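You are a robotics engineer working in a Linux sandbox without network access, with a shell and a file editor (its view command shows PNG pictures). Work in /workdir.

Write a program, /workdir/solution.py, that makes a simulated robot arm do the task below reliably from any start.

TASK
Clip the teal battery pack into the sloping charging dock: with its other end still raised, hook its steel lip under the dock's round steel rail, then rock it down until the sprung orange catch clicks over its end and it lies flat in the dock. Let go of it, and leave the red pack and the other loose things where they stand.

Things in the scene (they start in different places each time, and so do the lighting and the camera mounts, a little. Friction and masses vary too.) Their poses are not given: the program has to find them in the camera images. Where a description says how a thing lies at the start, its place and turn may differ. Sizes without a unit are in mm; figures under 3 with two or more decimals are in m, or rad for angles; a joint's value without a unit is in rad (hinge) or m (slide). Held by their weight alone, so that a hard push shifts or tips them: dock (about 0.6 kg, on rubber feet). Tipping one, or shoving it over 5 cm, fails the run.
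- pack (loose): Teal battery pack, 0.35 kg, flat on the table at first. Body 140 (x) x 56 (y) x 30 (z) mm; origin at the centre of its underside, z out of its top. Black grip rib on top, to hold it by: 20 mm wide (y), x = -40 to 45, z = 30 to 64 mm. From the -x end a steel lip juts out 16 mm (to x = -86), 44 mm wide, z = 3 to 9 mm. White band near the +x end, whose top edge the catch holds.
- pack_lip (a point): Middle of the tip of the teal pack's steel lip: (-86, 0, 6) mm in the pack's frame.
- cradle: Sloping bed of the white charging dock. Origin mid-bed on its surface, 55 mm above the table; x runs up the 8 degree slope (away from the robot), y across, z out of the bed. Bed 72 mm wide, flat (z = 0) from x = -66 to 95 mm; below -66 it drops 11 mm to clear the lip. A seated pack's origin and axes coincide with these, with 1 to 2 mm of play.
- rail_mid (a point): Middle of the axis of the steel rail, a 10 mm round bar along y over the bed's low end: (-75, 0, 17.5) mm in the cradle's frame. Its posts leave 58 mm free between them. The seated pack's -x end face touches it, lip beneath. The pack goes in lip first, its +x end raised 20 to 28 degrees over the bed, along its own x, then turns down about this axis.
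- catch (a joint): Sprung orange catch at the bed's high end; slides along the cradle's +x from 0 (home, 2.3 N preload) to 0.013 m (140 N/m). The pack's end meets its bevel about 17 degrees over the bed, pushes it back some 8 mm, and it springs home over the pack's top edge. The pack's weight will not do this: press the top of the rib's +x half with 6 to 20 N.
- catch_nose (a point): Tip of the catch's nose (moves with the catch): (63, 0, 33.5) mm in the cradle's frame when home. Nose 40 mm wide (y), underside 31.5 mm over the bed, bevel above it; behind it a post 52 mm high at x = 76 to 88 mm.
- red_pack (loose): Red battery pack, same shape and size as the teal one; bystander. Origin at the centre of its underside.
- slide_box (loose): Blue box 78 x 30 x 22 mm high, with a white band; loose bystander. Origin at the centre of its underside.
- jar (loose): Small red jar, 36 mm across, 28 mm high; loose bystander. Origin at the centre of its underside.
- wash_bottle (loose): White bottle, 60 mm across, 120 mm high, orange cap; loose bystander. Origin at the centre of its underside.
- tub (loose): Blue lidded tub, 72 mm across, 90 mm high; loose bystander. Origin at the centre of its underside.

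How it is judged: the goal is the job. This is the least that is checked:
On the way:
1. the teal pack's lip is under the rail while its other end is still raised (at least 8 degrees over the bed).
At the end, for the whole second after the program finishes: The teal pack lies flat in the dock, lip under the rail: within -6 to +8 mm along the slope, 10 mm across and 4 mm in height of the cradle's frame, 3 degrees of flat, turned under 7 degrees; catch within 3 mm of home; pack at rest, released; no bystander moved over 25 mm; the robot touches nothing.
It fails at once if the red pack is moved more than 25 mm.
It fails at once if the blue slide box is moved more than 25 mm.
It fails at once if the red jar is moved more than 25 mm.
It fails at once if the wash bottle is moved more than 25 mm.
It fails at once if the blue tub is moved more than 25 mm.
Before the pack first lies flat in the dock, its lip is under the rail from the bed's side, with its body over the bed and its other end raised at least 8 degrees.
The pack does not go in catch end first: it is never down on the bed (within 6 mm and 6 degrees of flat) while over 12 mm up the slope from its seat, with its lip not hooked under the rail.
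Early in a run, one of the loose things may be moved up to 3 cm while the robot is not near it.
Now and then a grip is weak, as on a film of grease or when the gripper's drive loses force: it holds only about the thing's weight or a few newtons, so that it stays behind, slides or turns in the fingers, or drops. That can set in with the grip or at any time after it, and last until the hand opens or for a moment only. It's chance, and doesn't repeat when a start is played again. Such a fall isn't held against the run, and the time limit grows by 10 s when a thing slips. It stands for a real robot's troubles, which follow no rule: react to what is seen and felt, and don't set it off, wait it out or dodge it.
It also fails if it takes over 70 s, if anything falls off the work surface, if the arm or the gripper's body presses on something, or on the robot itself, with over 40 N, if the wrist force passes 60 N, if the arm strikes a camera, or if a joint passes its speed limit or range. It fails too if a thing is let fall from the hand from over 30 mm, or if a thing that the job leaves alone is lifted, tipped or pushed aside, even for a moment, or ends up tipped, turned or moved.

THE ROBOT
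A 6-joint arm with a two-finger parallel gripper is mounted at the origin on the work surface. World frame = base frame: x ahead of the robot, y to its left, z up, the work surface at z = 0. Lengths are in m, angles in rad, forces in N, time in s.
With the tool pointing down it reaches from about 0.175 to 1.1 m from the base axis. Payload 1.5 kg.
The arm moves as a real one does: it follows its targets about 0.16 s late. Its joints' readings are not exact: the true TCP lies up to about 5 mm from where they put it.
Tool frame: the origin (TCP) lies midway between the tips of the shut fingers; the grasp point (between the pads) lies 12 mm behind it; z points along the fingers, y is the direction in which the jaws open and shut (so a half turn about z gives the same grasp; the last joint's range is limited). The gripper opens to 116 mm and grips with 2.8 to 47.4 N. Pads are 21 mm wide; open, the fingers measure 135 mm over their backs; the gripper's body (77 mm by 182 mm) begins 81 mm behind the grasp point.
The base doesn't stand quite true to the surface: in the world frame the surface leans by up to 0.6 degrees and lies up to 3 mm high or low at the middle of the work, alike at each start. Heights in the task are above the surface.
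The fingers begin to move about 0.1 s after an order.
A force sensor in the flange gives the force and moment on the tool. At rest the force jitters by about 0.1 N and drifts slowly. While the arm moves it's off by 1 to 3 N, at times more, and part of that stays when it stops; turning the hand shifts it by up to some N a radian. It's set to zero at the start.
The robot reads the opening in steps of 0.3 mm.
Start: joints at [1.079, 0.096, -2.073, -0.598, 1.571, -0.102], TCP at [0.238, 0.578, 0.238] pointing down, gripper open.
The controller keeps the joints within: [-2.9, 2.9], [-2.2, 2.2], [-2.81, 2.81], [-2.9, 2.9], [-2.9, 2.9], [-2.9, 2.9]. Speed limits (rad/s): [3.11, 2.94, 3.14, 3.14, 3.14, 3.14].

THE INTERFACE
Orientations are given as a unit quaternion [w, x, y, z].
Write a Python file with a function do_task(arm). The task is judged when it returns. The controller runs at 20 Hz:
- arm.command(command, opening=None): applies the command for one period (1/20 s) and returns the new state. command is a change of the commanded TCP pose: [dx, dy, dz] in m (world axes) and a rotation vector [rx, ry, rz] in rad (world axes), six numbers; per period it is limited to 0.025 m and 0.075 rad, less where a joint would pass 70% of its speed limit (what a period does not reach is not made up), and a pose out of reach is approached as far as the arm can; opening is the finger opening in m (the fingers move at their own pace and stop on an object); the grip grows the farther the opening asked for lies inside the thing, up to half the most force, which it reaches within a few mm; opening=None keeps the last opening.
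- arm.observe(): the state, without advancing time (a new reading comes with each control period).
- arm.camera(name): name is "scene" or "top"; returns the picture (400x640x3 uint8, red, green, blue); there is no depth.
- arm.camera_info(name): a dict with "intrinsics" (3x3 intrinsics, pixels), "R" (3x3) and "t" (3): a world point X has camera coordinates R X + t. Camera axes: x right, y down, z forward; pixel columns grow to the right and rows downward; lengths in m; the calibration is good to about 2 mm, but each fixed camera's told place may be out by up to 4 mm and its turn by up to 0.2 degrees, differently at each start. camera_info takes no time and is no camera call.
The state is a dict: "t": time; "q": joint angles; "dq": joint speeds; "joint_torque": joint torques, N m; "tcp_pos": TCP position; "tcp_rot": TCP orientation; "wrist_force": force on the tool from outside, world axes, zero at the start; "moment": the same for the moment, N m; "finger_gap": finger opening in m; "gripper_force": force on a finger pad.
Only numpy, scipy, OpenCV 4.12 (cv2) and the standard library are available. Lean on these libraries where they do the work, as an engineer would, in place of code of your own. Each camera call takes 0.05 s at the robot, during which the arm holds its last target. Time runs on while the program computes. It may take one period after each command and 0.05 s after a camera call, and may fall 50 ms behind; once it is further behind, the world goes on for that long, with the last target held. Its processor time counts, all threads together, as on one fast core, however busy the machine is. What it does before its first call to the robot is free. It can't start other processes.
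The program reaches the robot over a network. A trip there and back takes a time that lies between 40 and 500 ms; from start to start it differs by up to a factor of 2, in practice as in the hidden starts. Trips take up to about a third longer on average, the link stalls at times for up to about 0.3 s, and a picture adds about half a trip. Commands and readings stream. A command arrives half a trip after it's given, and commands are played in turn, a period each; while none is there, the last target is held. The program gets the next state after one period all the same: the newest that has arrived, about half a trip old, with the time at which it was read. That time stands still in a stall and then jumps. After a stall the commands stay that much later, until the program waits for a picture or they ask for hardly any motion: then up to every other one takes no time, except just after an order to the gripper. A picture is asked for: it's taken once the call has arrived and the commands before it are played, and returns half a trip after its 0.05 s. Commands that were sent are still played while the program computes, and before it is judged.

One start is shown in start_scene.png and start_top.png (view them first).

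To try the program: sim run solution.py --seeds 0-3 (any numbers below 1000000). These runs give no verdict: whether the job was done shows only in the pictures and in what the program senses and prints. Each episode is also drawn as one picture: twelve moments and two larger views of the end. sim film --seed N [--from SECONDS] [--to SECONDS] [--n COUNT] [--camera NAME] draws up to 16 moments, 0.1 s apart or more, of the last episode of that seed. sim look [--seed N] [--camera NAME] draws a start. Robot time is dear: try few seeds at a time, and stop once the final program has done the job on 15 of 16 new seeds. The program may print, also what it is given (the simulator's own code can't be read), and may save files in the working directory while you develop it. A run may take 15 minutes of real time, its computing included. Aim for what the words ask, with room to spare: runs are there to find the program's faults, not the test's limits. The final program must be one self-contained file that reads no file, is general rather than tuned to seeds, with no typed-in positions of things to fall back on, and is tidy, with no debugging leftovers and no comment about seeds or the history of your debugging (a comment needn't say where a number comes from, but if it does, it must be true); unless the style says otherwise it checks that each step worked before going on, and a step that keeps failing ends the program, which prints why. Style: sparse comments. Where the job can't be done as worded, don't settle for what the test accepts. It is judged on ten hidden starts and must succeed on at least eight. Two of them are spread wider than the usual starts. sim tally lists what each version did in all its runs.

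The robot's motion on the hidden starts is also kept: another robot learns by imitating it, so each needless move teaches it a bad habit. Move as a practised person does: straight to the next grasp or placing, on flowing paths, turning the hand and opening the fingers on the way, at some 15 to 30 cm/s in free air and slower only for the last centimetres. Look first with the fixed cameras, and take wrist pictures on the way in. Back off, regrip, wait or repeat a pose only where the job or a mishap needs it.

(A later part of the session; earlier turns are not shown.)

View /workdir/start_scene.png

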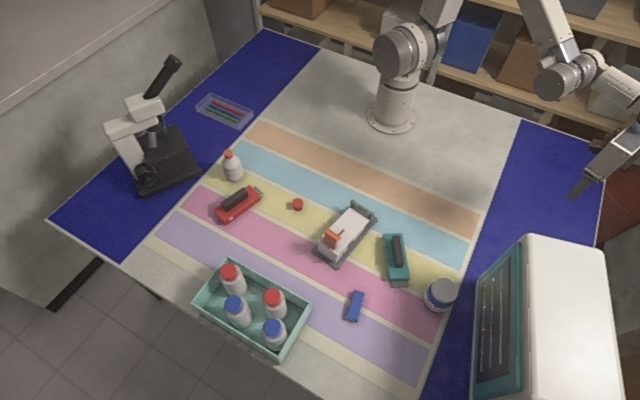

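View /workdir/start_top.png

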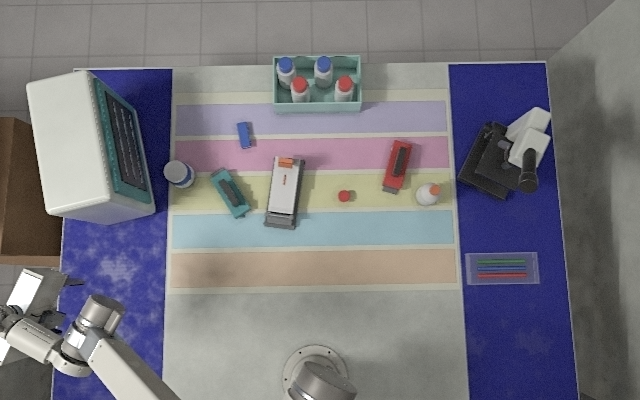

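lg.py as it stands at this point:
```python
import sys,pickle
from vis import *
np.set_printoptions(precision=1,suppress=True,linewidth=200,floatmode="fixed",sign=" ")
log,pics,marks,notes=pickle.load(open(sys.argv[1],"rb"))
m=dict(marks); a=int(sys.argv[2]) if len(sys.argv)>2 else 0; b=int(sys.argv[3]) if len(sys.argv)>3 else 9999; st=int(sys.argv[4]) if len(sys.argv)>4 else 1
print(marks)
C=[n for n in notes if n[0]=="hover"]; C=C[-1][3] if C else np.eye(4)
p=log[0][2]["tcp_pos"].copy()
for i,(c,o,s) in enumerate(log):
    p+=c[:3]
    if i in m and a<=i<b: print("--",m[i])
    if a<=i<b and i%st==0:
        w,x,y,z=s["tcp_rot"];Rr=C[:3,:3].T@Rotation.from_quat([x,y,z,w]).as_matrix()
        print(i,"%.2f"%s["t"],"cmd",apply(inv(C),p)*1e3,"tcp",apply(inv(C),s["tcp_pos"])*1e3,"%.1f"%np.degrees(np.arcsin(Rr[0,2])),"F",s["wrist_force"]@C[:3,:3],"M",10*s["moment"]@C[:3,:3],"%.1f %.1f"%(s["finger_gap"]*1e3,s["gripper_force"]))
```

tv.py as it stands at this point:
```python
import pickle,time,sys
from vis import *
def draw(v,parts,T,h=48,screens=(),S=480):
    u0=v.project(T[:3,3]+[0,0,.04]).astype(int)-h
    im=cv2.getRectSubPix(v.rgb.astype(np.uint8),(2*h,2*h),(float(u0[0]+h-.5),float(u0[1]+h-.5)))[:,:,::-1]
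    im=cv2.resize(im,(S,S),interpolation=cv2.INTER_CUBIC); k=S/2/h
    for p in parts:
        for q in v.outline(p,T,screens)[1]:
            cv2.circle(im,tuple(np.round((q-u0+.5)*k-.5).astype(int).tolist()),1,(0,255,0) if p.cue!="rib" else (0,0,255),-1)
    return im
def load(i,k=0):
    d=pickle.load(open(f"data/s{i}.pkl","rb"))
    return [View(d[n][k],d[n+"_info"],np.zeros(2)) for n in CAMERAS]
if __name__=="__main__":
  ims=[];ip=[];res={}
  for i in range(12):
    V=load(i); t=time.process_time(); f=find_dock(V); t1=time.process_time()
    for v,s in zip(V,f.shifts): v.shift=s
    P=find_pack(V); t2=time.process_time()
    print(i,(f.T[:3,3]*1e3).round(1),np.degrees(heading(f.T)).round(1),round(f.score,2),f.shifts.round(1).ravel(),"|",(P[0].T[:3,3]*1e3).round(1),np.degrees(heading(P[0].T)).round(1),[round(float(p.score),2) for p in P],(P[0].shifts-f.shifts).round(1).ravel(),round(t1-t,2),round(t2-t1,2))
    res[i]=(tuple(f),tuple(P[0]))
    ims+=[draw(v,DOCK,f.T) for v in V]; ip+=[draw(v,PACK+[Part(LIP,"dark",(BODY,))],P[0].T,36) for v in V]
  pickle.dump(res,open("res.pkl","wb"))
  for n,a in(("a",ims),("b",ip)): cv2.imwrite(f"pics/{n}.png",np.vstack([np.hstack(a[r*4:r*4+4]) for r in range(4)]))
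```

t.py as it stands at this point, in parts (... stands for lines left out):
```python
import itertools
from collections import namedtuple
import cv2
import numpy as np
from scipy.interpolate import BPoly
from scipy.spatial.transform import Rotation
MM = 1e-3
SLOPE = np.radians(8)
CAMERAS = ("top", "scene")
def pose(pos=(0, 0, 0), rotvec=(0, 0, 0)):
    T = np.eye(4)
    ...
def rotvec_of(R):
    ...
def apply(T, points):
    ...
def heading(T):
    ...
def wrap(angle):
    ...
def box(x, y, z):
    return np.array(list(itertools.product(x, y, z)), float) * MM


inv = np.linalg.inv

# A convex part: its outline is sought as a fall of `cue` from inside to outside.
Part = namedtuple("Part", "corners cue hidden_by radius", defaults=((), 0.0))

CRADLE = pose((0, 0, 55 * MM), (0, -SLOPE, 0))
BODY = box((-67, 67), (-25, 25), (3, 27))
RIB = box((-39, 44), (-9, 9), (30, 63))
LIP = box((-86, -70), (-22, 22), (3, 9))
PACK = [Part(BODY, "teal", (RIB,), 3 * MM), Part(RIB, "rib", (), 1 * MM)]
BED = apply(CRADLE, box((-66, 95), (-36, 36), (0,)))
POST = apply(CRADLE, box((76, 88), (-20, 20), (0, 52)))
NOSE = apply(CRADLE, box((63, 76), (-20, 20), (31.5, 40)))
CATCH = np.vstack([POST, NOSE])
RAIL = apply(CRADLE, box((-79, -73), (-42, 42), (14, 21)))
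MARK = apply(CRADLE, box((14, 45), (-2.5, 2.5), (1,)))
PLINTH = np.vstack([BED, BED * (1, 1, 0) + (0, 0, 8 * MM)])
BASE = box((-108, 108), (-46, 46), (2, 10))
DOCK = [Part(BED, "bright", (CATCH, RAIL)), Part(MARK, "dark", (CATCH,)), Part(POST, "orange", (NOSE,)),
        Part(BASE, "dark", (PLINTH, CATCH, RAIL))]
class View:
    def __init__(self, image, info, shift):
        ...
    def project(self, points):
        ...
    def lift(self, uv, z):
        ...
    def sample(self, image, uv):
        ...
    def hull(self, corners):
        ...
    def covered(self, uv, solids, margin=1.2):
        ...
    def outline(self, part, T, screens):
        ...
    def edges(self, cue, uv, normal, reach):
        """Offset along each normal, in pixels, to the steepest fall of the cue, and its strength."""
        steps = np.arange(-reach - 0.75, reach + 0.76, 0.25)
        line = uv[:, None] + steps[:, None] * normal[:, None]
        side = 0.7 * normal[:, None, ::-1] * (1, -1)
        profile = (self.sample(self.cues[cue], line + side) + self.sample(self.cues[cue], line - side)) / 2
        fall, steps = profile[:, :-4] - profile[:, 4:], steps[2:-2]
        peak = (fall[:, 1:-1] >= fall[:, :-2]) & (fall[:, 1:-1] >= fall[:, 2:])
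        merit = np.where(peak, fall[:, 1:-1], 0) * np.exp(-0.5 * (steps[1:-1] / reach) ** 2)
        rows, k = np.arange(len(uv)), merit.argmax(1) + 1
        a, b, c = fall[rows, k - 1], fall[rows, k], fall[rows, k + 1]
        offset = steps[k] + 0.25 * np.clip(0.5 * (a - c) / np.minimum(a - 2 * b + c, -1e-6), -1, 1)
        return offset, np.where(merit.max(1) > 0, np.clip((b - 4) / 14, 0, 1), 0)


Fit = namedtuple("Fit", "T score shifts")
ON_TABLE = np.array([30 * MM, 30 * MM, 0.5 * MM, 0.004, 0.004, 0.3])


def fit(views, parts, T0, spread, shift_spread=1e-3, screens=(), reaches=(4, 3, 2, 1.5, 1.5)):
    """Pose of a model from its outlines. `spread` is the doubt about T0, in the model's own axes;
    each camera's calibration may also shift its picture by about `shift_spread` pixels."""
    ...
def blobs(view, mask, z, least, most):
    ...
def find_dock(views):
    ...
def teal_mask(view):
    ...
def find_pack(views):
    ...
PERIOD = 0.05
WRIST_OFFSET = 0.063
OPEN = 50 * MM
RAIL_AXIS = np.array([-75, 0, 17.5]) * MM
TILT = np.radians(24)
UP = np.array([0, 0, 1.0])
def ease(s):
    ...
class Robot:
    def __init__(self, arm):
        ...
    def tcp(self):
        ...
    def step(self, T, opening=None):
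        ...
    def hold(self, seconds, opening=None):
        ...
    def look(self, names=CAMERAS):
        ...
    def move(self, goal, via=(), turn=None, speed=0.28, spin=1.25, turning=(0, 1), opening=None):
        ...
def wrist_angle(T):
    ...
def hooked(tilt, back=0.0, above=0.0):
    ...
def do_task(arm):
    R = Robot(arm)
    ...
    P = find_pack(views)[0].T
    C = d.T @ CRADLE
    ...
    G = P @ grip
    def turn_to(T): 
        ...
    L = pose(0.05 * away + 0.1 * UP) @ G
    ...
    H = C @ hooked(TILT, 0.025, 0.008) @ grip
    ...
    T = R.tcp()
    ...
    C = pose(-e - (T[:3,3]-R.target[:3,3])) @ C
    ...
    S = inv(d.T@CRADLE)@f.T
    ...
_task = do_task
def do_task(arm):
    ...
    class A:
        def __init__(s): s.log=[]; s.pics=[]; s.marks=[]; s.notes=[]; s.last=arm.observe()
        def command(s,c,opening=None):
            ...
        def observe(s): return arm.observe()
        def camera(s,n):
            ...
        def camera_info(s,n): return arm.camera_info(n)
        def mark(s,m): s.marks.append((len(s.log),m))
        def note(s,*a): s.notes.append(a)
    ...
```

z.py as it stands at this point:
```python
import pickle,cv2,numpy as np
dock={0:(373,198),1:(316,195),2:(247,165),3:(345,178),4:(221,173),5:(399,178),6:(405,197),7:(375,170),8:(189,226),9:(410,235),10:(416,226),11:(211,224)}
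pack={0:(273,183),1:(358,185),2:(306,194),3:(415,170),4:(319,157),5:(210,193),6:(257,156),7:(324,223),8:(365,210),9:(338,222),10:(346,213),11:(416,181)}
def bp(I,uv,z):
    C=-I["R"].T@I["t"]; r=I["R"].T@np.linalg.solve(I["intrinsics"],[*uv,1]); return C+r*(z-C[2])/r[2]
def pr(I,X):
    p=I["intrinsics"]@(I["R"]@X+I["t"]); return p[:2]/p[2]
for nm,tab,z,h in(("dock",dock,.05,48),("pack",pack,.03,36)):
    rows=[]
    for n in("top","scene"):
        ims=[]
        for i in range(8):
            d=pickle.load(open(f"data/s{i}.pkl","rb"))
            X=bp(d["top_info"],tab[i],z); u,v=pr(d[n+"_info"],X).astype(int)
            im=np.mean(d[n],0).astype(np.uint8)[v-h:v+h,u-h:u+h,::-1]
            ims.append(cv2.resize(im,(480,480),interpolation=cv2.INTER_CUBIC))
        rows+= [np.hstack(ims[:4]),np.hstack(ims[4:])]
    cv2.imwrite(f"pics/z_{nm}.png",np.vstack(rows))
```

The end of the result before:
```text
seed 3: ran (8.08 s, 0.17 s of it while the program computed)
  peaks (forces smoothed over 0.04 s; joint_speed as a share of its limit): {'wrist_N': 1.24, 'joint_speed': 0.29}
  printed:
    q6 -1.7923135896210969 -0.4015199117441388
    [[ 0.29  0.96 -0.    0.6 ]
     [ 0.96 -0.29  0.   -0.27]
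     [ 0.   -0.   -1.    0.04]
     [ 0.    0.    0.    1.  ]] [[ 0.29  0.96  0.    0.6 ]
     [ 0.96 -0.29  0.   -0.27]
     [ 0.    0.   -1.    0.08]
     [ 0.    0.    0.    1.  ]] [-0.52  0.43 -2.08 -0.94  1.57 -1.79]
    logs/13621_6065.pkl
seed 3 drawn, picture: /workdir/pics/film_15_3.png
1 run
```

```bash
cd /workdir; python3 lg.py logs/13621_6065.pkl 72 200; cat > hv2.py <<'E'
from tv import *
log,pics,marks,notes=pickle.load(open(sys.argv[1],"rb"))
V=[View(p[1],p[2],np.zeros(2)) for p in pics]
d=find_dock(V[:2]); ims=[]
for v,p in zip(V,pics): v.shift=d.shifts[CAMERAS.index(p[0])]
for v,p in list(zip(V,pics))[2:5]:
    s=p[3]; w,x,y,z=s["tcp_rot"]; T=pose(s["tcp_pos"],Rotation.from_quat([x,y,z,w]).as_rotvec()); g=s["finger_gap"]*500
    parts=[Part(box((-10,10),(g,g+9),(-80,0)),"dark"),Part(box((-10,10),(-g,-g-9),(-80,0)),"dark"),Part(box((-38.5,38.5),(-91,91),(-93,-160)),"rib"),Part(apply(inv(T)@notes[0][1],RIB),"rib")]
    ims.append(draw(v,parts,T,56,(),640))
cv2.imwrite("pics/h.png",np.hstack(ims))
E
python3 hv2.py logs/13621_6065.pkl; cp pics/h.png pics/h1.png; python3 hv2.py logs/13538_3175.pkl; python3 -c "
import cv2,numpy as np;cv2.imwrite('pics/h.png',np.vstack([cv2.imread('pics/h1.png'),cv2.imread('pics/h.png')]))"
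```

View /workdir/pics/h.png

```text
[(0, 'approach'), (79, 'descend')]
72 4.26 cmd [ 531.1 -300.3  150.0] tcp [ 453.2 -246.0  173.7] -0.1 F [ 0.0 -0.2 -0.6] M [-0.1  0.2  0.0] 50.1 0.0
73 4.33 cmd [ 543.2 -304.6  146.5] tcp [ 466.4 -258.1  170.0] -0.1 F [-0.5 -0.9 -1.4] M [-0.3  0.3  0.0] 50.1 0.0
74 4.38 cmd [ 554.0 -307.8  143.4] tcp [ 476.9 -266.6  167.1] -0.1 F [-0.5 -0.7 -0.2] M [-0.2  0.2 -0.0] 50.1 0.0
75 4.42 cmd [ 562.1 -309.7  141.1] tcp [ 485.9 -273.2  164.6] -0.1 F [-0.3  0.9 -0.3] M [ 0.2  0.0  0.1] 50.1 0.0
76 4.46 cmd [ 567.0 -310.7  139.7] tcp [ 495.0 -279.8  162.0] -0.1 F [-1.4 -0.3 -0.2] M [-0.1  0.1  0.0] 50.1 0.0
77 4.53 cmd [ 569.1 -311.1  139.1] tcp [ 509.6 -290.2  157.6] -0.1 F [-0.5 -0.2 -0.3] M [-0.4  0.2 -0.0] 50.1 0.0
78 4.57 cmd [ 569.6 -311.2  138.9] tcp [ 519.0 -295.9  154.8] -0.1 F [-0.7  0.1 -0.2] M [-0.4  0.1  0.0] 50.1 0.0
-- descend
79 4.89 cmd [ 569.8 -310.9  138.9] tcp [ 564.8 -311.7  141.4] -0.1 F [-0.3  0.3 -0.9] M [-0.1 -0.1  0.1] 50.1 0.0
80 4.97 cmd [ 570.7 -309.8  138.6] tcp [ 566.4 -311.2  141.0] -0.0 F [-0.9 -0.2 -1.2] M [-0.2  0.2  0.0] 50.1 0.0
81 5.02 cmd [ 572.7 -307.2  137.8] tcp [ 567.1 -311.0  140.9] -0.0 F [-0.7 -0.4 -1.1] M [-0.1  0.1  0.0] 50.1 0.0
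82 5.07 cmd [ 576.1 -303.0  136.2] tcp [ 567.7 -310.8  140.9] -0.0 F [ 0.2 -0.7 -0.6] M [-0.1  0.1 -0.0] 50.1 0.0
83 5.12 cmd [ 580.5 -297.5  133.4] tcp [ 568.2 -310.7  140.8] 0.0 F [ 0.0 -0.6 -0.6] M [-0.1  0.2 -0.0] 50.1 0.0
84 5.17 cmd [ 585.2 -291.5  129.1] tcp [ 568.8 -310.4  140.6] 0.0 F [-0.3 -0.3 -1.4] M [-0.2  0.3 -0.0] 50.1 0.0
85 5.22 cmd [ 589.6 -286.0  123.6] tcp [ 569.8 -309.7  140.2] 0.0 F [-0.8 -0.5 -1.1] M [-0.2  0.2 -0.0] 50.1 0.0
86 5.27 cmd [ 593.3 -281.3  116.8] tcp [ 571.1 -308.5  139.7] 0.0 F [-0.5 -0.5 -1.2] M [-0.3  0.4  0.0] 50.1 0.0
87 5.30 cmd [ 596.3 -277.7  109.1] tcp [ 572.3 -307.2  139.2] 0.0 F [-0.7 -0.8 -0.6] M [-0.4  0.4  0.0] 50.1 0.0
88 5.36 cmd [ 598.4 -275.0  100.7] tcp [ 575.5 -303.7  137.7] 0.1 F [-0.5 -0.9 -0.1] M [-0.5  0.4 -0.0] 50.1 0.0
89 5.41 cmd [ 599.7 -273.3   92.3] tcp [ 579.2 -299.5  135.5] 0.1 F [-0.5 -1.1 -0.0] M [-0.4  0.3 -0.0] 50.1 0.0
90 5.45 cmd [ 600.4 -272.5   84.8] tcp [ 582.8 -295.3  132.7] 0.1 F [ 0.2 -0.9  0.7] M [-0.2  0.1  0.0] 50.1 0.0
91 5.50 cmd [ 600.6 -272.2   79.1] tcp [ 587.3 -290.0  128.1] 0.1 F [-0.5 -0.7 -0.7] M [-0.1  0.0  0.0] 50.1 0.0
92 5.57 cmd [ 600.7 -272.1   75.7] tcp [ 592.5 -283.4  119.9] 0.1 F [ 0.4  0.0  0.4] M [ 0.2 -0.1 -0.0] 50.1 0.0
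93 5.62 cmd [ 600.7 -272.1   74.3] tcp [ 595.6 -279.2  112.4] 0.1 F [ 0.3 -0.1 -0.5] M [ 0.2 -0.1 -0.0] 50.1 0.0
94 5.65 cmd [ 600.7 -272.1   73.9] tcp [ 597.2 -276.9  107.0] 0.1 F [ 0.6  0.5  0.1] M [ 0.3 -0.1  0.0] 50.1 0.0
95 5.70 cmd [ 600.7 -272.1   73.9] tcp [ 599.2 -274.4   98.9] 0.0 F [-0.3  1.0  0.0] M [ 0.2 -0.1 -0.0] 50.1 0.0
96 5.75 cmd [ 600.7 -272.1   73.9] tcp [ 600.5 -272.8   91.3] -0.0 F [ 0.4  0.2 -0.4] M [ 0.2 -0.1 -0.0] 50.1 0.0
97 5.81 cmd [ 600.7 -272.1   73.9] tcp [ 601.4 -272.0   84.0] -0.1 F [ 0.0 -0.1 -0.5] M [ 0.1 -0.1 -0.0] 50.1 0.0
98 5.86 cmd [ 600.7 -272.1   73.9] tcp [ 601.7 -271.8   79.6] -0.1 F [-0.4 -0.5 -1.5] M [ 0.0  0.1  0.0] 50.1 0.0
99 5.92 cmd [ 600.7 -272.1   73.9] tcp [ 602.0 -272.0   76.8] -0.1 F [-1.0  0.0 -1.6] M [-0.1  0.1  0.0] 50.1 0.0
100 5.95 cmd [ 600.7 -272.1   73.9] tcp [ 602.2 -272.1   76.2] -0.0 F [-0.0 -0.3 -1.0] M [-0.1  0.1 -0.1] 50.1 0.0
101 6.01 cmd [ 600.7 -272.1   73.9] tcp [ 602.7 -272.3   76.3] 0.1 F [-0.5  0.2 -0.7] M [-0.0  0.1  0.0] 50.1 0.0
102 6.06 cmd [ 600.7 -272.1   73.9] tcp [ 602.9 -272.5   76.5] 0.1 F [-0.7  0.2 -0.2] M [ 0.0  0.2  0.1] 50.1 0.0
103 6.12 cmd [ 600.7 -272.1   73.9] tcp [ 603.1 -272.6   76.6] 0.2 F [-0.5  0.4 -0.5] M [ 0.1  0.1  0.1] 50.1 0.0
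104 6.16 cmd [ 600.7 -272.1   73.9] tcp [ 603.1 -272.6   76.6] 0.2 F [-0.0  0.3 -0.5] M [ 0.1  0.1  0.0] 50.1 0.0
```

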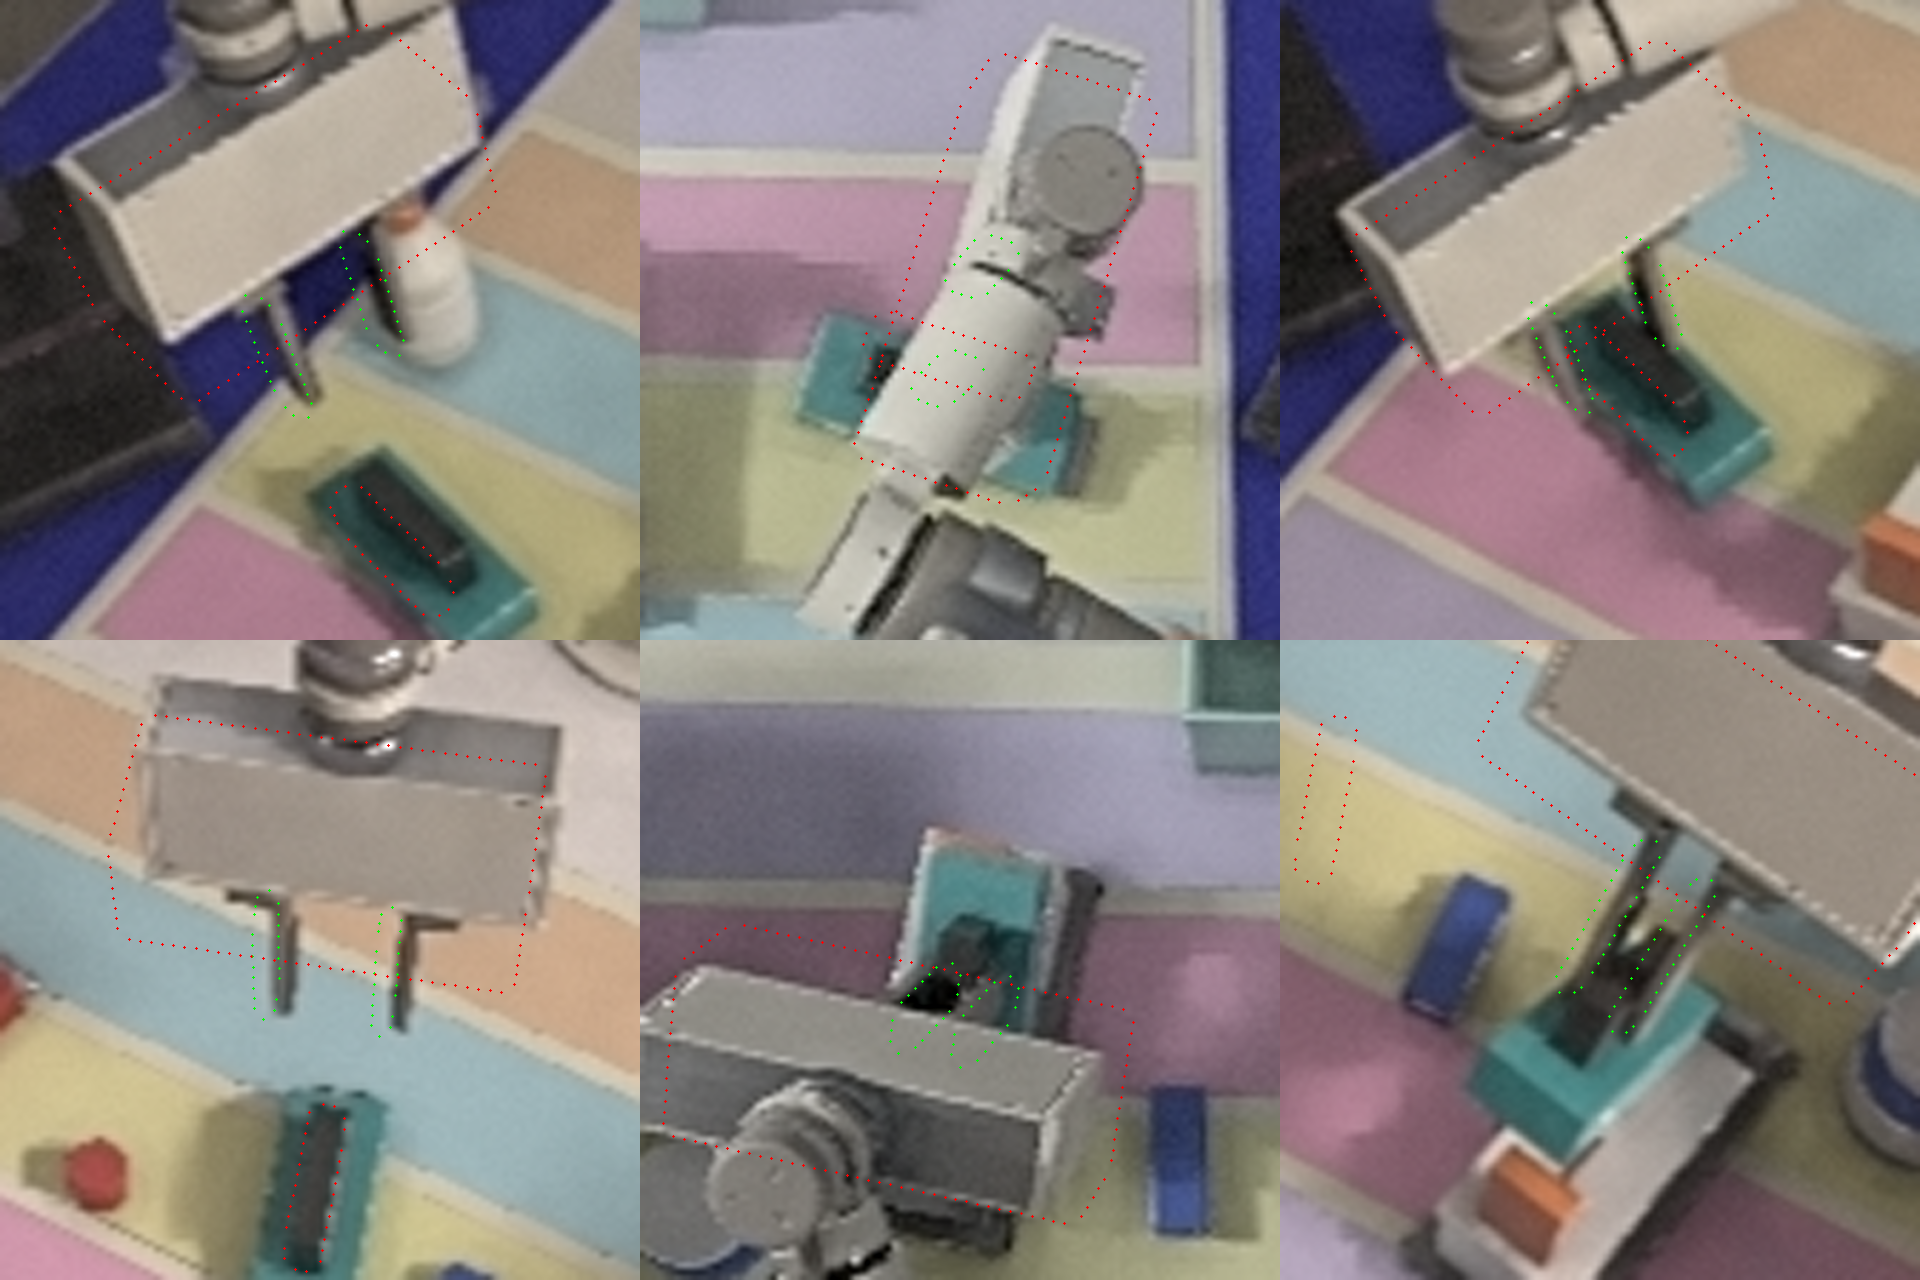

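```bash
cd /workdir; cat > solution.py <<'E'
"""Clip the teal battery pack into the charging dock.

Box models of the pack and the dock are fitted to edges in the two fixed cameras. The held pack is
measured against the dock just before it goes in, which cancels the errors of the arm and the cameras;
the rail and the bed are then found by feel.
"""
import itertools
from collections import namedtuple

import cv2
import numpy as np
from numpy.linalg import inv, norm
from scipy.interpolate import BPoly
from scipy.spatial.transform import Rotation

MM = 1e-3
DEG = np.pi / 180
UP = np.array([0, 0, 1.0])
PERIOD = 0.05
CAMERAS = ("top", "scene")


class Mishap(Exception):
    """A step did not work; the job is taken up again from what the cameras show."""


# ---------------------------------------------------------------- geometry

def pose(pos=(0, 0, 0), rotvec=(0, 0, 0)):
    T = np.eye(4)
    T[:3, :3] = cv2.Rodrigues(np.array(rotvec, float))[0]
    T[:3, 3] = pos
    return T


def rotvec_of(T):
    return Rotation.from_matrix(T[:3, :3]).as_rotvec()


def apply(T, points):
    return np.asarray(points) @ T[:3, :3].T + T[:3, 3]


def heading(T):
    return np.arctan2(T[1, 0], T[0, 0])


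def pitch(T):
    return np.arcsin(T[2, 0])


def wrap(angle):
    return (angle + np.pi) % (2 * np.pi) - np.pi


def ease(s):
    s = np.clip(s, 0, 1)
    return s * s * (3 - 2 * s)


def box(x, y, z):
    return np.array(list(itertools.product(x, y, z)), float) * MM


def same_place(A, B, distance, angle):
    return norm(A[:3, 3] - B[:3, 3]) < distance and norm(rotvec_of(inv(A) @ B)) < angle


# A convex part whose outline shows as a fall of `cue` from its inside to its outside.
Part = namedtuple("Part", "corners cue hidden_by radius", defaults=((), 0.0))

BODY = box((-67, 67), (-25, 25), (3, 27))
RIB = box((-39, 44), (-9, 9), (30, 63))
LIP = box((-86, -70), (-22, 22), (3, 9))
PACK = [Part(BODY, "teal", (RIB,), 3 * MM), Part(RIB, "rib", (), 1 * MM)]
PACK_AND_LIP = PACK + [Part(LIP, "dark", (BODY,))]

# The dock's frame lies on the table, under the cradle's origin.
CRADLE = pose((0, 0, 55 * MM), (0, -8 * DEG, 0))
RAIL_AXIS = np.array([-75, 0, 17.5]) * MM
BED = apply(CRADLE, box((-66, 95), (-36, 36), (0,)))
MARK = apply(CRADLE, box((14, 45), (-2.5, 2.5), (1,)))
RAIL = apply(CRADLE, box((-79, -73), (-42, 42), (14, 21)))
POST = apply(CRADLE, box((76, 88), (-20, 20), (0, 52)))
NOSE = apply(CRADLE, box((63, 76), (-20, 20), (31.5, 40)))
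CATCH = np.vstack([POST, NOSE])
PLINTH = np.vstack([BED, BED * (1, 1, 0) + 8 * MM * UP])
BASE = box((-108, 108), (-46, 46), (2, 10))
CATCH_POST = Part(POST, "orange", (NOSE,))
DOCK = [Part(BED, "bright", (CATCH, RAIL)), Part(MARK, "dark", (CATCH,)),
        Part(BASE, "dark", (PLINTH, CATCH, RAIL)), CATCH_POST]


def hooked(tilt, back=0.0, above=0.0):
    """The pack in the cradle's frame: turned up about the rail, drawn back along its own x, and raised."""
    return pose(RAIL_AXIS + above * UP, (0, -tilt, 0)) @ pose((back, 0, 0) - RAIL_AXIS)


def is_hooked(pack_in_cradle):
    x, y, z = apply(inv(pack_in_cradle), RAIL_AXIS) - RAIL_AXIS
    return (-8 * MM < x < 5 * MM and abs(y) < 10 * MM and abs(z) < 7 * MM
            and abs(heading(pack_in_cradle)) < 7 * DEG and pack_in_cradle[2, 2] > 0.8)


# ---------------------------------------------------------------- vision

Fit = namedtuple("Fit", "T score shifts")
ON_TABLE = np.array([30 * MM, 30 * MM, 0.5 * MM, 0.004, 0.004, 0.3])
IN_HAND = np.array([6 * MM, 6 * MM, 5 * MM, 0.006, 0.04, 0.008])
IN_DOCK = np.array([6 * MM, 6 * MM, 2 * MM, 0.006, 0.1, 0.05])
ANYHOW = np.array([20 * MM, 20 * MM, 20 * MM, 0.3, 0.3, 0.3])
FOUND = 0.35


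class View:
    """One picture. `shift` corrects the calibration, in pixels; `screens` are solids that may hide things."""

    def __init__(self, image, info, shift, screens=()):
        self.K, self.R, self.t = (np.asarray(info[k], float) for k in ("intrinsics", "R", "t"))
        self.centre = -self.R.T @ self.t
        self.shift, self.screens = shift, list(screens)
        self.rgb = r, g, b = cv2.split(image.astype(np.float32))
        grey = 0.3 * r + 0.6 * g + 0.1 * b
        self.cues = {"teal": g - 1.4 * r, "rib": 0.4 * r - g, "orange": r - 0.5 * (g + b),
                     "bright": grey, "dark": -grey}

    def project(self, points):
        p = (points @ self.R.T + self.t) @ self.K.T
        return p[..., :2] / p[..., 2:] + self.shift

    def on_plane(self, uv, z):
        rays = np.c_[uv - self.shift, np.ones(len(uv))] @ inv(self.K).T @ self.R
        return self.centre + rays * (z - self.centre[2]) / rays[:, 2:]

    def sample(self, cue, uv, how=cv2.INTER_CUBIC):
        return cv2.remap(self.cues[cue], uv.astype(np.float32), None, how, borderMode=cv2.BORDER_REPLICATE)

    def hull(self, corners):
        uv = self.project(corners)
        order = cv2.convexHull(uv.astype(np.float32), returnPoints=False)[:, 0]
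        along = np.roll(uv[order], -1, 0) - uv[order]
        length = norm(along, axis=1) + 1e-9
        return order, uv[order], along[:, ::-1] * (1, -1) / length[:, None], length

    def outline(self, part, T, screens=()):
        """Visible points of a part's outline: in the world, in the picture, and their normals there."""
        corners = apply(T, part.corners)
        order, _, normal, length = self.hull(corners)
        count = (length / 2).astype(int)
        edge = np.repeat(np.arange(len(order)), count)
        share = np.concatenate([(np.arange(n) + 1) / (n + 1) for n in count])[:, None]
        points = corners[order][edge] * (1 - share) + corners[np.roll(order, -1)][edge] * share
        normal = normal[edge]
        uv = self.project(points) + normal * part.radius * self.K[0, 0] / (self.R[2] @ corners[0] + self.t[2])
        seen = np.ones(len(uv), bool)
        for solid in [apply(T, c) for c in part.hidden_by] + self.screens + list(screens):
            _, start, outward, _ = self.hull(solid)
            seen &= (uv @ outward.T - (start * outward).sum(1)).max(1) > 1.2
        return points[seen], uv[seen], normal[seen]

    def edges(self, cue, uv, normal, reach):
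        """Offset along each normal, in pixels, to the steepest fall of the cue, and its strength."""
        steps = np.arange(-reach - 0.75, reach + 0.76, 0.25)
        line = uv[:, None] + steps[:, None] * normal[:, None]
        side = 0.7 * normal[:, None, ::-1] * (1, -1)
        profile = (self.sample(cue, line + side) + self.sample(cue, line - side)) / 2
        fall, steps = profile[:, :-4] - profile[:, 4:], steps[2:-2]
        peak = (fall[:, 1:-1] >= fall[:, :-2]) & (fall[:, 1:-1] >= fall[:, 2:])
        merit = np.where(peak, fall[:, 1:-1], 0) * np.exp(-0.5 * (steps[1:-1] / reach) ** 2)
        rows, k = np.arange(len(uv)), merit.argmax(1) + 1
        a, b, c = fall[rows, k - 1], fall[rows, k], fall[rows, k + 1]
        offset = steps[k] + 0.25 * np.clip(0.5 * (a - c) / np.minimum(a - 2 * b + c, -1e-6), -1, 1)
        return offset, np.where(merit.max(1) > 0, np.clip((b - 4) / 14, 0, 1), 0)

    def patches(self, mask, z, least, most):
        """The mask's patches within the arm's reach and of the right area, as points at height z."""
        _, labels, stats, centres = cv2.connectedComponentsWithStats(mask.astype(np.uint8))
        for k in np.flatnonzero(stats[1:, cv2.CC_STAT_AREA] > 12) + 1:
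            a, b, c = self.on_plane(centres[k] + np.array([(0, 0), (1, 0), (0, 1)]), z)
            area = stats[k, cv2.CC_STAT_AREA] * abs(np.cross(b - a, c - a)[2])
            if least < area < most and a[0] > 0.1 and 0.2 < norm(a[:2]) < 1.0:
                yield self.on_plane(np.argwhere(labels == k)[:, ::-1], z)


def fit(views, parts, T0, spread, shift_spread=1e-3, screens=(), reaches=(4, 3, 2, 1.5, 1.5)):
    """Robust fit of a model's outlines. `spread` is the doubt about T0 along and about the model's axes,
    `shift_spread` the doubt about each view's shift. The score is the share of the outline that is found."""
    prior = np.diag(np.r_[spread, np.full(2 * len(views), shift_spread)] ** -2.0)
    shifts = np.array([view.shift for view in views])
    x, score = np.zeros(len(prior)), 0.0
    for reach in reaches:
        T = T0 @ pose(x[:3], x[3:6])
        found = []
        for (i, view), part in itertools.product(enumerate(views), parts):
            points, uv, normal = view.outline(part, T, screens)
            if len(points):
                own = slice(6 + 2 * i, 8 + 2 * i)
                moved = view.project(points + MM * np.eye(3)[:, None]) - view.project(points)
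                gradient = (moved * normal).sum(2).T / MM
                J = np.zeros((len(points), len(x)))
                J[:, :3] = gradient @ T0[:3, :3]
                J[:, 3:6] = np.cross(points - T[:3, 3], gradient) @ T[:3, :3]
                J[:, own] = normal
                found.append((J, *view.edges(part.cue, uv + x[own], normal, reach)))
        if not found:
            break
        J, offset, strength = (np.concatenate(column) for column in zip(*found))
        step = np.zeros(len(x))
        for scale in (reach, 0.5 * reach, 0.3 * reach):
            weight = 2 * strength / (1 + ((offset - J @ step) / scale) ** 2) ** 2
            step = np.linalg.solve(J.T @ (J * weight[:, None]) + prior, J.T @ (weight * offset) - prior @ x)
        x += step
        score = strength @ np.exp(-0.5 * ((offset - J @ step) / 0.6) ** 2) / max(len(offset), 30)
    return Fit(T0 @ pose(x[:3], x[3:6]), score, shifts + x[6:].reshape(-1, 2))


def best(fits):
    return max(fits, key=lambda f: f.score, default=Fit(None, 0.0, None))


def grid(*spans, step=3 * MM):
    axes = [np.arange(-round(span / step), round(span / step) + 1) * step for span in spans]
    return np.stack(np.meshgrid(*axes), -1).reshape(-1, 3)


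def scan(views, parts, guesses, moves, keep=2, screens=()):
    """Coarse search: the guesses whose outlines meet the most edges, each at the best of the moves."""
    ranked = []
    for T in guesses:
        total, count = np.zeros(len(moves)), 0
        for view, part in itertools.product(views, parts):
            _, uv, normal = view.outline(part, T, screens)
            if len(uv):
                at = uv + (view.project(T[:3, 3] + moves) - view.project(T[:3, 3]))[:, None]
                inside, outside = (view.sample(part.cue, at + k * normal, cv2.INTER_LINEAR) for k in (-1, 1))
                total += np.clip(inside - outside, 0, 25).sum(1)
                count += len(uv)
        ranked.append((total.max() / max(count, 30), pose(moves[total.argmax()]) @ T))
    return [T for _, T in sorted(ranked, key=lambda entry: -entry[0])[:keep]]


def follow(views, parts, T, screens=()):
    """A thing on the table that may have been moved since it was seen at T."""
    guesses = [T @ pose(rotvec=turn * DEG * UP) for turn in (0, -6, 6, -12, 12)]
    starts = scan(views, parts, guesses, grid(36 * MM, 36 * MM, 0), 1, screens)
    return fit(views, parts, starts[0], ON_TABLE, screens=screens, reaches=(3, 2, 1.5, 1.5))


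def find_dock(views):
    top = views[0]
    r, g, b = top.rgb
    catch = CATCH.mean(0)
    guesses = [pose(patch.mean(0), yaw * DEG * UP) @ pose(-catch)
               for patch in top.patches((r > 1.35 * g) & (g > 1.2 * b) & (r > 70), catch[2], 3e-4, 4e-3)
               for yaw in range(-60, 61, 6)]
    starts = scan([top], DOCK[:2], guesses, grid(9 * MM, 9 * MM, 0), 3)
    return best(fit(views, DOCK, T, ON_TABLE, 1.2, reaches=(4, 3, 2, 1.5, 1.5)) for T in starts)


def teal_patches(view, z):
    r, g, b = view.rgb
    return view.patches((g > 1.25 * r + 2) & (b < 1.2 * g) & (b > 0.75 * g), z, 1.5e-3, 1.4e-2)


def find_flat_pack(views):
    fits = []
    for patch in teal_patches(views[0], 25 * MM):
        (x, y), size, angle = cv2.minAreaRect(patch[:, :2].astype(np.float32))
        yaw = (angle + 90 * (size[0] < size[1])) * DEG
        fits += [fit(views, PACK_AND_LIP, pose((x, y, 0), (yaw + turn) * UP), ON_TABLE, 0.3) for turn in (0, np.pi)]
    return best(fits)


def find_held_pack(views, hand, grip):
    """The pack in the fingers, where it may have slid or turned."""
    expected = fit(views, PACK, hand @ inv(grip), IN_HAND)
    if expected.score > 0.45:
        return expected
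    guesses = [hand @ pose((0, 0, -12 * MM), (0, turn * DEG, 0)) @ pose((0, 0, 12 * MM + slide * MM)) @ inv(grip)
               for turn in range(-48, 49, 6) for slide in (0, 12)]
    starts = scan(views, PACK, guesses, grid(9 * MM, 9 * MM, 6 * MM), 3)
    return best([expected] + [fit(views, PACK, T, IN_HAND) for T in starts])


def solids(pack):
    return [apply(pack, box((-86, 70), (-28, 28), (0, 30))), apply(pack, RIB)]


# ---------------------------------------------------------------- motion

WRIST_LIMIT = 2.85
WRIST_SIDEWAYS = 63 * MM
WRIST_BEHIND = 0.3


def wrist_angle(hand):
    """About what the last joint reads with the hand at this pose."""
    x, y, _ = apply(hand, -WRIST_BEHIND * UP)
    return wrap(np.arctan2(y, x) - np.arcsin(WRIST_SIDEWAYS / np.hypot(x, y)) - heading(hand))


class Robot:
    """Streams hand poses. They are kept in the cameras' frame, which is `offset` from the arm's readings."""

    def __init__(self, arm):
        self.arm = arm
        self.state = arm.observe()
        self.offset = np.zeros(3)
        self.shifts = dict.fromkeys(CAMERAS, np.zeros(2))
        self.target = self.hand()
        self.tare()

    def hand(self):
        w, x, y, z = self.state["tcp_rot"]
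        return pose(self.state["tcp_pos"] + self.offset, Rotation.from_quat([x, y, z, w]).as_rotvec())

    def tare(self):
        self.bias = np.array(self.state["wrist_force"])

    def force(self):
        return self.state["wrist_force"] - self.bias

    def step(self, T, opening=None):
        self.state = self.arm.command(np.r_[T[:3, 3] - self.target[:3, 3], rotvec_of(T @ inv(self.target))], opening)
        self.target = T

    def wait(self, seconds, until=lambda: False, opening=None):
        for _ in range(round(seconds / PERIOD)):
            self.step(self.target, opening)
            if until():
                return True
        return False

    def look(self, names=CAMERAS):
        views = []
        for name in names:
            image = self.arm.camera(name)
            self.state = self.arm.observe()
            back = self.state["finger_gap"] / MM / 2 + 12
            screens = [box((-11, 11), (-back, back), (-95, 0)), box((-32, 32), (-93, 93), (-205, -95)),
                       box((-40, 40), (-40, 40), (-330, -205))]
            views.append(View(image, self.arm.camera_info(name), self.shifts[name],
                              [apply(self.hand(), solid) for solid in screens]))
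        return views

    def path(self, goal, via=(), speed=0.28, landing=0.28, turning=(0, 1), spin=1.25):
        """Poses along a Bezier curve to the goal, one for each period, slowing to `landing` at the end."""
        start = self.target
        turn = wrap(heading(goal) - heading(start))
        turn += 2 * np.pi * round((wrist_angle(start) - wrist_angle(goal) - turn) / (2 * np.pi))
        lean = rotvec_of(inv(start) @ pose(rotvec=-turn * UP) @ goal)
        s = np.linspace(0, 1, 300)
        points = BPoly(np.array([start[:3, 3], *via, goal[:3, 3]])[:, None], [0, 1])(s)
        share = ease((s - turning[0]) / (turning[1] - turning[0]))
        length = norm(np.diff(points, axis=0), axis=1)
        allowed = np.minimum(speed, landing + 4 * np.cumsum(length[::-1])[::-1])
        cost = np.hypot(length / allowed, np.diff(share) * np.hypot(turn, norm(lean)) / spin)
        clock = np.r_[0, np.cumsum(cost + 1e-9)]
        pace = np.convolve(np.ones(int(clock[-1] / PERIOD) + 1), np.hanning(8)[1:-1])
        poses = []
        for t in np.cumsum(pace) / pace.sum() * clock[-1]:
            k = np.interp(t, clock, share)
            T = pose(rotvec=k * turn * UP) @ start @ pose(rotvec=k * lean)
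            T[:3, 3] = [np.interp(t, clock, c) for c in points.T]
            poses.append(T)
        return poses

    def run(self, poses, until=lambda: False, opening=None):
        for T in poses:
            self.step(T, opening)
            if until():
                return True
        return False

    def move(self, goal, until=lambda: False, opening=None, **how):
        return self.run(self.path(goal, **how), until, opening)

    def brake(self, poses):
        """Come to rest smoothly from the motion that the poses were making."""
        k = next(i for i, T in enumerate(poses) if T is self.target)
        stride = inv(poses[max(k - 1, 0)]) @ poses[k]
        for share in (0.75, 0.5, 0.25):
            self.step(self.target @ pose(share * stride[:3, 3], share * rotvec_of(stride)))


# ---------------------------------------------------------------- the job

OPEN = 66 * MM
RELEASE = 44 * MM
GRIPS = [pose((8 * MM, 0, 39 * MM), np.pi * axis) for axis in np.eye(3)[:2]]
TILT = 24 * DEG
HOVER = hooked(TILT, 26 * MM, 14 * MM)
CLEAR = 0.145
PRESS = 11.0
TRIES = 5


class Job:
    def __init__(self, arm):
        self.robot = Robot(arm)
        self.dock = self.pack = self.grip = None

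    @property
    def cradle(self):
        return self.dock @ CRADLE

    def holding(self):
        return 15 * MM < self.robot.state["finger_gap"] < 30 * MM

    def lost(self):
        return not self.holding()

    def felt(self):
        return self.robot.force() @ self.cradle[:3, :3]

    def survey(self):
        views = self.robot.look()
        dock = find_dock(views)
        if dock.score < FOUND:
            raise Mishap("the dock is not to be seen")
        for name, view, shift in zip(CAMERAS, views, dock.shifts):
            self.robot.shifts[name] = view.shift = shift
        pack = find_flat_pack(views)
        if pack.score < FOUND:
            raise Mishap("the teal pack is not to be seen")
        self.dock, self.pack = dock.T, pack.T

    def follow_dock(self, views, screens=()):
        seen = follow(views, DOCK, self.dock, screens)
        self.robot.arm.note("dock", seen.T, self.dock, seen.score) #DBG
        print("dock", (inv(self.dock)@seen.T)[:3,3]*1e3, rotvec_of(inv(self.dock)@seen.T)[2]/DEG, seen.score) #DBG
        if seen.score > FOUND and not same_place(seen.T, self.dock, 2 * MM, 1.2 * DEG):
            self.dock = seen.T

    def grasp_pose(self, grip):
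        """The hand on the rib, and how far it is turned off it to keep the last joint in range.
        The closing jaws turn the pack by that much."""
        hand = self.pack @ grip
        skew = wrist_angle(hand) - np.clip(wrist_angle(hand), -WRIST_LIMIT, WRIST_LIMIT)
        return hand @ pose(rotvec=-skew * UP), abs(skew)

    def choose_grip(self):
        def cost(grip):
            hand, skew = self.grasp_pose(grip)
            now, pick = wrist_angle(self.robot.target), wrist_angle(hand)
            place = [wrist_angle(self.cradle @ T @ grip) for T in (HOVER, np.eye(4))]
            if max(np.abs(place)) > WRIST_LIMIT - 0.15 or place[0] * place[1] < -4:
                return np.inf
            return abs(pick - now) + abs(place[0] - pick) + 100 * skew
        self.grip = min(GRIPS, key=cost)

    def approach(self):
        """Swing in on the robot's side of the things, to where the scene camera still sees the pack."""
        robot = self.robot
        self.choose_grip()
        lookout, _ = self.grasp_pose(self.grip)
        lookout[:2, 3] *= 1 - 0.06 / norm(lookout[:2, 3])
        lookout[2, 3] = CLEAR
        start = robot.target[:3, 3]
        via = start + np.clip(lookout[:3, 3] - start, (-0.03, -0.35, 0), (0.03, 0.35, 0))
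        robot.arm.mark("approach") #DBG
        robot.move(lookout, via=[via], turning=(0.05, 1), opening=OPEN)
        for _ in range(5):
            views = robot.look(["scene"])
            seen = follow(views, PACK, self.pack)
            print("pack", (inv(self.pack)@seen.T)[:3,3]*1e3, rotvec_of(inv(self.pack)@seen.T)[2]/DEG, seen.score) #DBG
            if seen.score < FOUND:
                raise Mishap("the pack is no longer where it was seen")
            if same_place(seen.T, self.pack, 3 * MM, 2.5 * DEG):
                self.follow_dock(views)
                return
            self.pack = seen.T
        raise Mishap("the pack keeps moving")

    def grasp(self):
        robot = self.robot
        robot.arm.mark("grasp") #DBG
        hand, skew = self.grasp_pose(self.grip)
        print("skew", skew/DEG, wrist_angle(hand)) #DBG
        poses = robot.path(hand, via=[apply(hand, -k * UP) for k in (0.1, 0.07)], landing=0.05, turning=(0, 0.6))
        robot.tare()
        if robot.run(poses[:-4], lambda: norm(robot.force()) > 15, OPEN):
            raise Mishap("the fingers met something on the way down")
        robot.run(poses[-4:], opening=0.0)
        robot.arm.mark("close") #DBG
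        if not robot.wait(1.8, lambda: self.holding() and robot.state["finger_gap"] < 22 * MM
                          and robot.state["gripper_force"] > 15):
            raise Mishap("no firm grip on the rib")
        print("q6", robot.state["q"][5]) #DBG

    def carry(self):
        robot = self.robot
        robot.arm.mark("carry") #DBG
        start, goal = robot.target[:3, 3], self.cradle @ HOVER @ self.grip
        via = [start + 0.2 * UP, (*goal[:2, 3], start[2] + 0.2)]
        poses = robot.path(goal, via=via, landing=0.05, turning=(0.15, 0.88))
        if robot.run(poses, self.lost):
            robot.brake(poses)
            raise Mishap("the pack slipped out of the fingers")

    def align(self):
        """Measure the held pack against the dock, and take the hand's place from it."""
        robot = self.robot
        robot.arm.mark("align") #DBG
        for _ in range(3):
            robot.wait(0.15)
            views = robot.look()
            if self.lost():
                raise Mishap("the pack slipped out of the fingers")
            hand = robot.hand()
            seen = find_held_pack(views, hand, self.grip)
            if seen.score < FOUND:
                raise Mishap("the pack is not to be seen in the fingers")
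            self.follow_dock(views, solids(seen.T))
            robot.arm.note("hover", seen.T, hand, self.cradle) #DBG
            error = apply(seen.T, self.grip[:3, 3]) - hand[:3, 3]
            print("held", error*1e3, rotvec_of(self.grip@inv(hand)@seen.T)/DEG, seen.score, "lag", (hand-robot.target)[:3,3]*1e3, robot.state["q"][5], wrist_angle(hand)) #DBG
            error *= min(1, 8 * MM / norm(error))
            robot.offset = robot.offset + error
            robot.target = robot.hand()
            self.grip = inv(seen.T) @ robot.target
            robot.tare()
            if same_place(seen.T, self.cradle @ HOVER, 20 * MM, 5 * DEG):
                return
            robot.move(self.cradle @ HOVER @ self.grip, speed=0.1, spin=0.7)
        raise Mishap("the pack keeps turning in the fingers")

    def held_pack(self):
        return inv(self.cradle) @ self.robot.hand() @ inv(self.grip)

    def hook(self):
        """Slide the lip under the rail until the pack's end face is felt to touch it."""
        robot = self.robot
        robot.arm.mark("hook") #DBG

        def at(back, above=0.0):
            return self.cradle @ hooked(TILT, back, above) @ self.grip

        def touch():
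            return self.lost() or self.felt() @ hooked(TILT)[:3, 0] > 2.5 or norm(self.felt()) > 8

        poses = robot.path(at(2 * MM), via=[at(k * MM)[:3, 3] for k in (26, 20)], speed=0.05, landing=0.008,
                           turning=(0, 0.5))[:-2]
        poses += [at(k * MM) for k in np.arange(1.8, -8, -0.3)]
        touched = robot.run(poses, touch)
        gap = apply(inv(self.held_pack()), RAIL_AXIS) - RAIL_AXIS
        print("touch", touched, -gap*1e3, self.felt(), pitch(self.held_pack())/DEG, "cmd", -(apply(inv(inv(self.cradle)@robot.target@inv(self.grip)), RAIL_AXIS) - RAIL_AXIS)*1e3) #DBG
        if self.lost() or not touched or not is_hooked(self.held_pack()):
            raise Mishap("the lip did not go under the rail")
        return TILT, 1 * MM - gap[0]

    def rock(self, tilt, back):
        """Turn the pack down about the rail and press it on to the bed."""
        robot = self.robot
        robot.arm.mark("rock") #DBG
        give = np.zeros(3)
        start = inv(self.cradle @ hooked(tilt, back) @ self.grip) @ robot.target
        for k in range(1, 31):
            felt = self.felt()
            give += 0.02 * MM * (felt - np.clip(felt, (-5, -3, -3), (4, 3, 14)))
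            left = 1 - ease(k / 6)
            angle = tilt - (tilt + 0.5 * DEG) * ease(k / 30)
            robot.step(self.cradle @ pose(give) @ hooked(angle, back) @ self.grip
                       @ pose(left * start[:3, 3], left * rotvec_of(start)))
            if norm(felt) > 28:
                raise Mishap("the pack jammed on its way down")
        robot.arm.mark("press") #DBG
        for k in range(80):
            short = PRESS - self.felt()[2]
            if short < 0 and (k > 7 or pitch(self.held_pack()) < 1 * DEG):
                print("pressed", k, self.felt(), self.held_pack()[:3,3]*1e3, pitch(self.held_pack())/DEG) #DBG
                return
            robot.step(self.cradle @ pose(-0.02 * MM * (max(short, 0) + 1) * UP) @ inv(self.cradle) @ robot.target)
        raise Mishap("the bed was not felt under the pack")

    def let_go(self):
        robot = self.robot
        robot.arm.mark("release") #DBG
        robot.move(robot.target @ pose(-1.5 * MM * UP), opening=RELEASE)
        robot.wait(1.0, lambda: robot.state["finger_gap"] > 23 * MM, RELEASE)
        above = robot.target @ pose(-0.08 * UP)
        robot.move(pose(-0.03 * self.dock[:3, 0]) @ above, via=[above[:3, 3]], speed=0.2)

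    def latched(self):
        views = self.robot.look()
        self.follow_dock(views, solids(self.cradle))
        seen = fit(views, PACK, self.cradle, IN_DOCK)
        slide = np.array([8 * MM, 0.5 * MM, 0.5 * MM, 1e-3, 1e-3, 1e-3])
        catch = fit(views, [CATCH_POST], self.dock, slide)
        S = inv(self.cradle) @ seen.T
        print("final", S[:3,3]*1e3, rotvec_of(S)/DEG, seen.score, "catch", (inv(self.dock)@catch.T)[:3,3]*1e3, catch.score) #DBG


def do_task(arm):
    job = Job(arm)
    job.survey()
    job.approach()
    job.grasp()
    job.carry()
    job.align()
    job.rock(*job.hook())
    job.let_go()
    job.latched()
E
cat > go.sh <<'E'
cat solution.py wrap.py > t.py; sim run t.py --seeds $1 | grep -v "drawn"
E
python3 - <<'E'
import pickle,time
from solution import *
for i in range(12):
    d=pickle.load(open(f"data/s{i}.pkl","rb")); V=[View(d[n][0],d[n+"_info"],np.zeros(2)) for n in CAMERAS]
    t=time.process_time(); f=find_dock(V); t1=time.process_time()
    for v,s in zip(V,f.shifts): v.shift=s
    P=find_flat_pack(V); t2=time.process_time()
    g=follow(V[1:],DOCK,pose((.02,-.02,0))@f.T@pose(rotvec=(0,0,.1))); t3=time.process_time(); h=follow(V[1:],PACK,pose((.02,-.02,0))@P.T@pose(rotvec=(0,0,.1)))
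    print(i,(f.T[:3,3]*1e3).round(1),round(f.score,2),round(heading(P.T)/DEG),round(P.score,2),((g.T-f.T)[:2,3]*1e3).round(1),round(g.score,2),((h.T-P.T)[:2,3]*1e3).round(1),round(h.score,2),np.round([t1-t,t2-t1,t3-t2],3))
E
bash go.sh 2-3
```

```text
0 [ 5.197e+02 -1.842e+02  1.000e-01] 0.75 174 0.55 [-0.1  0. ] 0.6 [-1.4 -0.9] 0.46 [0.091 0.07  0.021]
1 [537.2  -8.2  -0. ] 0.82 -159 0.85 [ 0. -0.] 0.72 [1.3 0.5] 0.92 [0.075 0.109 0.022]
2 [6.231e+02 2.004e+02 1.000e-01] 0.72 19 0.65 [-0.   0.2] 0.63 [ 1.2 -0.3] 0.6 [0.074 0.11  0.023]
3 [563.3 -71.7   0. ] 0.75 73 0.75 [-0.   0.2] 0.66 [0.9 0.6] 0.78 [0.076 0.089 0.021]
4 [6.026e+02 2.985e+02 1.000e-01] 0.71 52 0.61 [-0. -0.] 0.7 [1.6 0.3] 0.62 [0.075 0.09  0.026]
5 [ 576.4 -263.4   -0. ] 0.66 -73 0.61 [0. 0.] 0.65 [-1.3 -0.6] 0.74 [0.061 0.108 0.021]
6 [ 535.8 -280.8   -0. ] 0.73 129 0.65 [ 0.1 -0. ] 0.66 [-0.4  0.1] 0.63 [0.06  0.066 0.02 ]
7 [ 611.  -163.3    0. ] 0.72 -171 0.51 [0.  0.1] 0.57 [-2.  -4.2] 0.38 [0.075 0.112 0.022]
8 [434.6 348.    0. ] 0.72 133 0.72 [0.1 0. ] 0.67 [-0.2  1.8] 0.84 [0.075 0.108 0.021]
9 [ 416.7 -284.6   -0. ] 0.7 170 0.7 [-0.1 -0. ] 0.65 [-2.2 -0.2] 0.83 [0.07  0.085 0.02 ]
10 [ 4.256e+02 -3.152e+02 -1.000e-01] 0.67 -90 0.75 [0. 0.] 0.65 [-0.7  0.6] 0.78 [0.062 0.086 0.02 ]
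11 [446.2 315.7   0. ] 0.68 42 0.68 [-0.  -0.1] 0.64 [ 2.5 -0.1] 0.63 [0.073 0.084 0.022]
seed 2: ran (10.37 s, 0.28 s of it while the program computed)
  peaks (forces smoothed over 0.04 s; joint_speed as a share of its limit): {'wrist_N': 7.15, 'joint_speed': 0.3}
  printed:
    pack [ 1.1  -0.84 -0.  ] -0.0357257339452005 0.5884262645886688
    dock [ 3.89 28.5   0.02] -0.15046114079139356 0.645455477737593
    skew 0.0 -0.4078036289309521
    q6 -0.40907642592632776
    dock [-0.44  0.82 -0.05] -0.29582034721037387 0.5763251899416453
    held [-2.74  4.95 -2.69] [-0.02  1.42  0.25] 0.5320644325847018 lag [ 0.33 -0.07  1.07] 0.4832282791225559 0.5868745266154605
    touch True [15.71  0.2  -0.07] [2.36 0.72 6.79] 24.305893666367723 cmd [3.3 0.  0. ]
    Traceback (most recent call last):
      File "/workdir/t.py", line 621, in do_task
        try: _task(a)
             ~~~~~^^^
      File "/workdir/t.py", line 601, in do_task
        job.rock(*job.hook())
                  ~~~~~~~~^^
      File "/workdir/t.py", line 549, in hook
        raise Mishap("the lip did not go under the rail")
    program.Mishap: the lip did not go under the rail
    
    logs/13819_6833.pkl
seed 3: ran (15.74 s, 0.33 s of it while the program computed)
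  peaks (forces smoothed over 0.04 s; joint_speed as a share of its limit): {'wrist_N': 18.33, 'joint_speed': 0.44}
  printed:
    pack [-4.09 18.48  0.  ] -0.19390350023762812 0.744884441335694
    pack [0.01 0.1  0.01] 0.21323235507744792 0.735244986067583
    dock [0.04 0.31 0.02] 0.6839375176265001 0.6690770837722472
    skew 0.0 -1.8008060620399324
    q6 -1.802929698487015
    dock [0.04 0.67 0.02] 0.07647395870386375 0.5989723587249287
    held [ 4.14 -1.09 -6.31] [-0.04 -1.3  -0.11] 0.6320573829311561 lag [-0.28  0.39  0.94] -0.3066844118034492 -0.38215480955336467
    touch True [ 1.19 -0.19 -0.29] [2.31 0.07 1.75] 24.151177327134064 cmd [-2.1  0.   0. ]
    pressed 4 [-3.77 -0.62 12.21] [-1.32 -2.03 -1.04] 0.4854838576918111
    dock [-7.8   1.37 -0.04] 1.9578220359172533 0.5691642857066156
    final [-1.24 -0.51  0.31] [ 0.02  2.88 -3.62] 0.29450789339220457 catch [-1.25 -0.04  0.01] 0.1804929629351153
    logs/13822_6834.pkl
2 run
```

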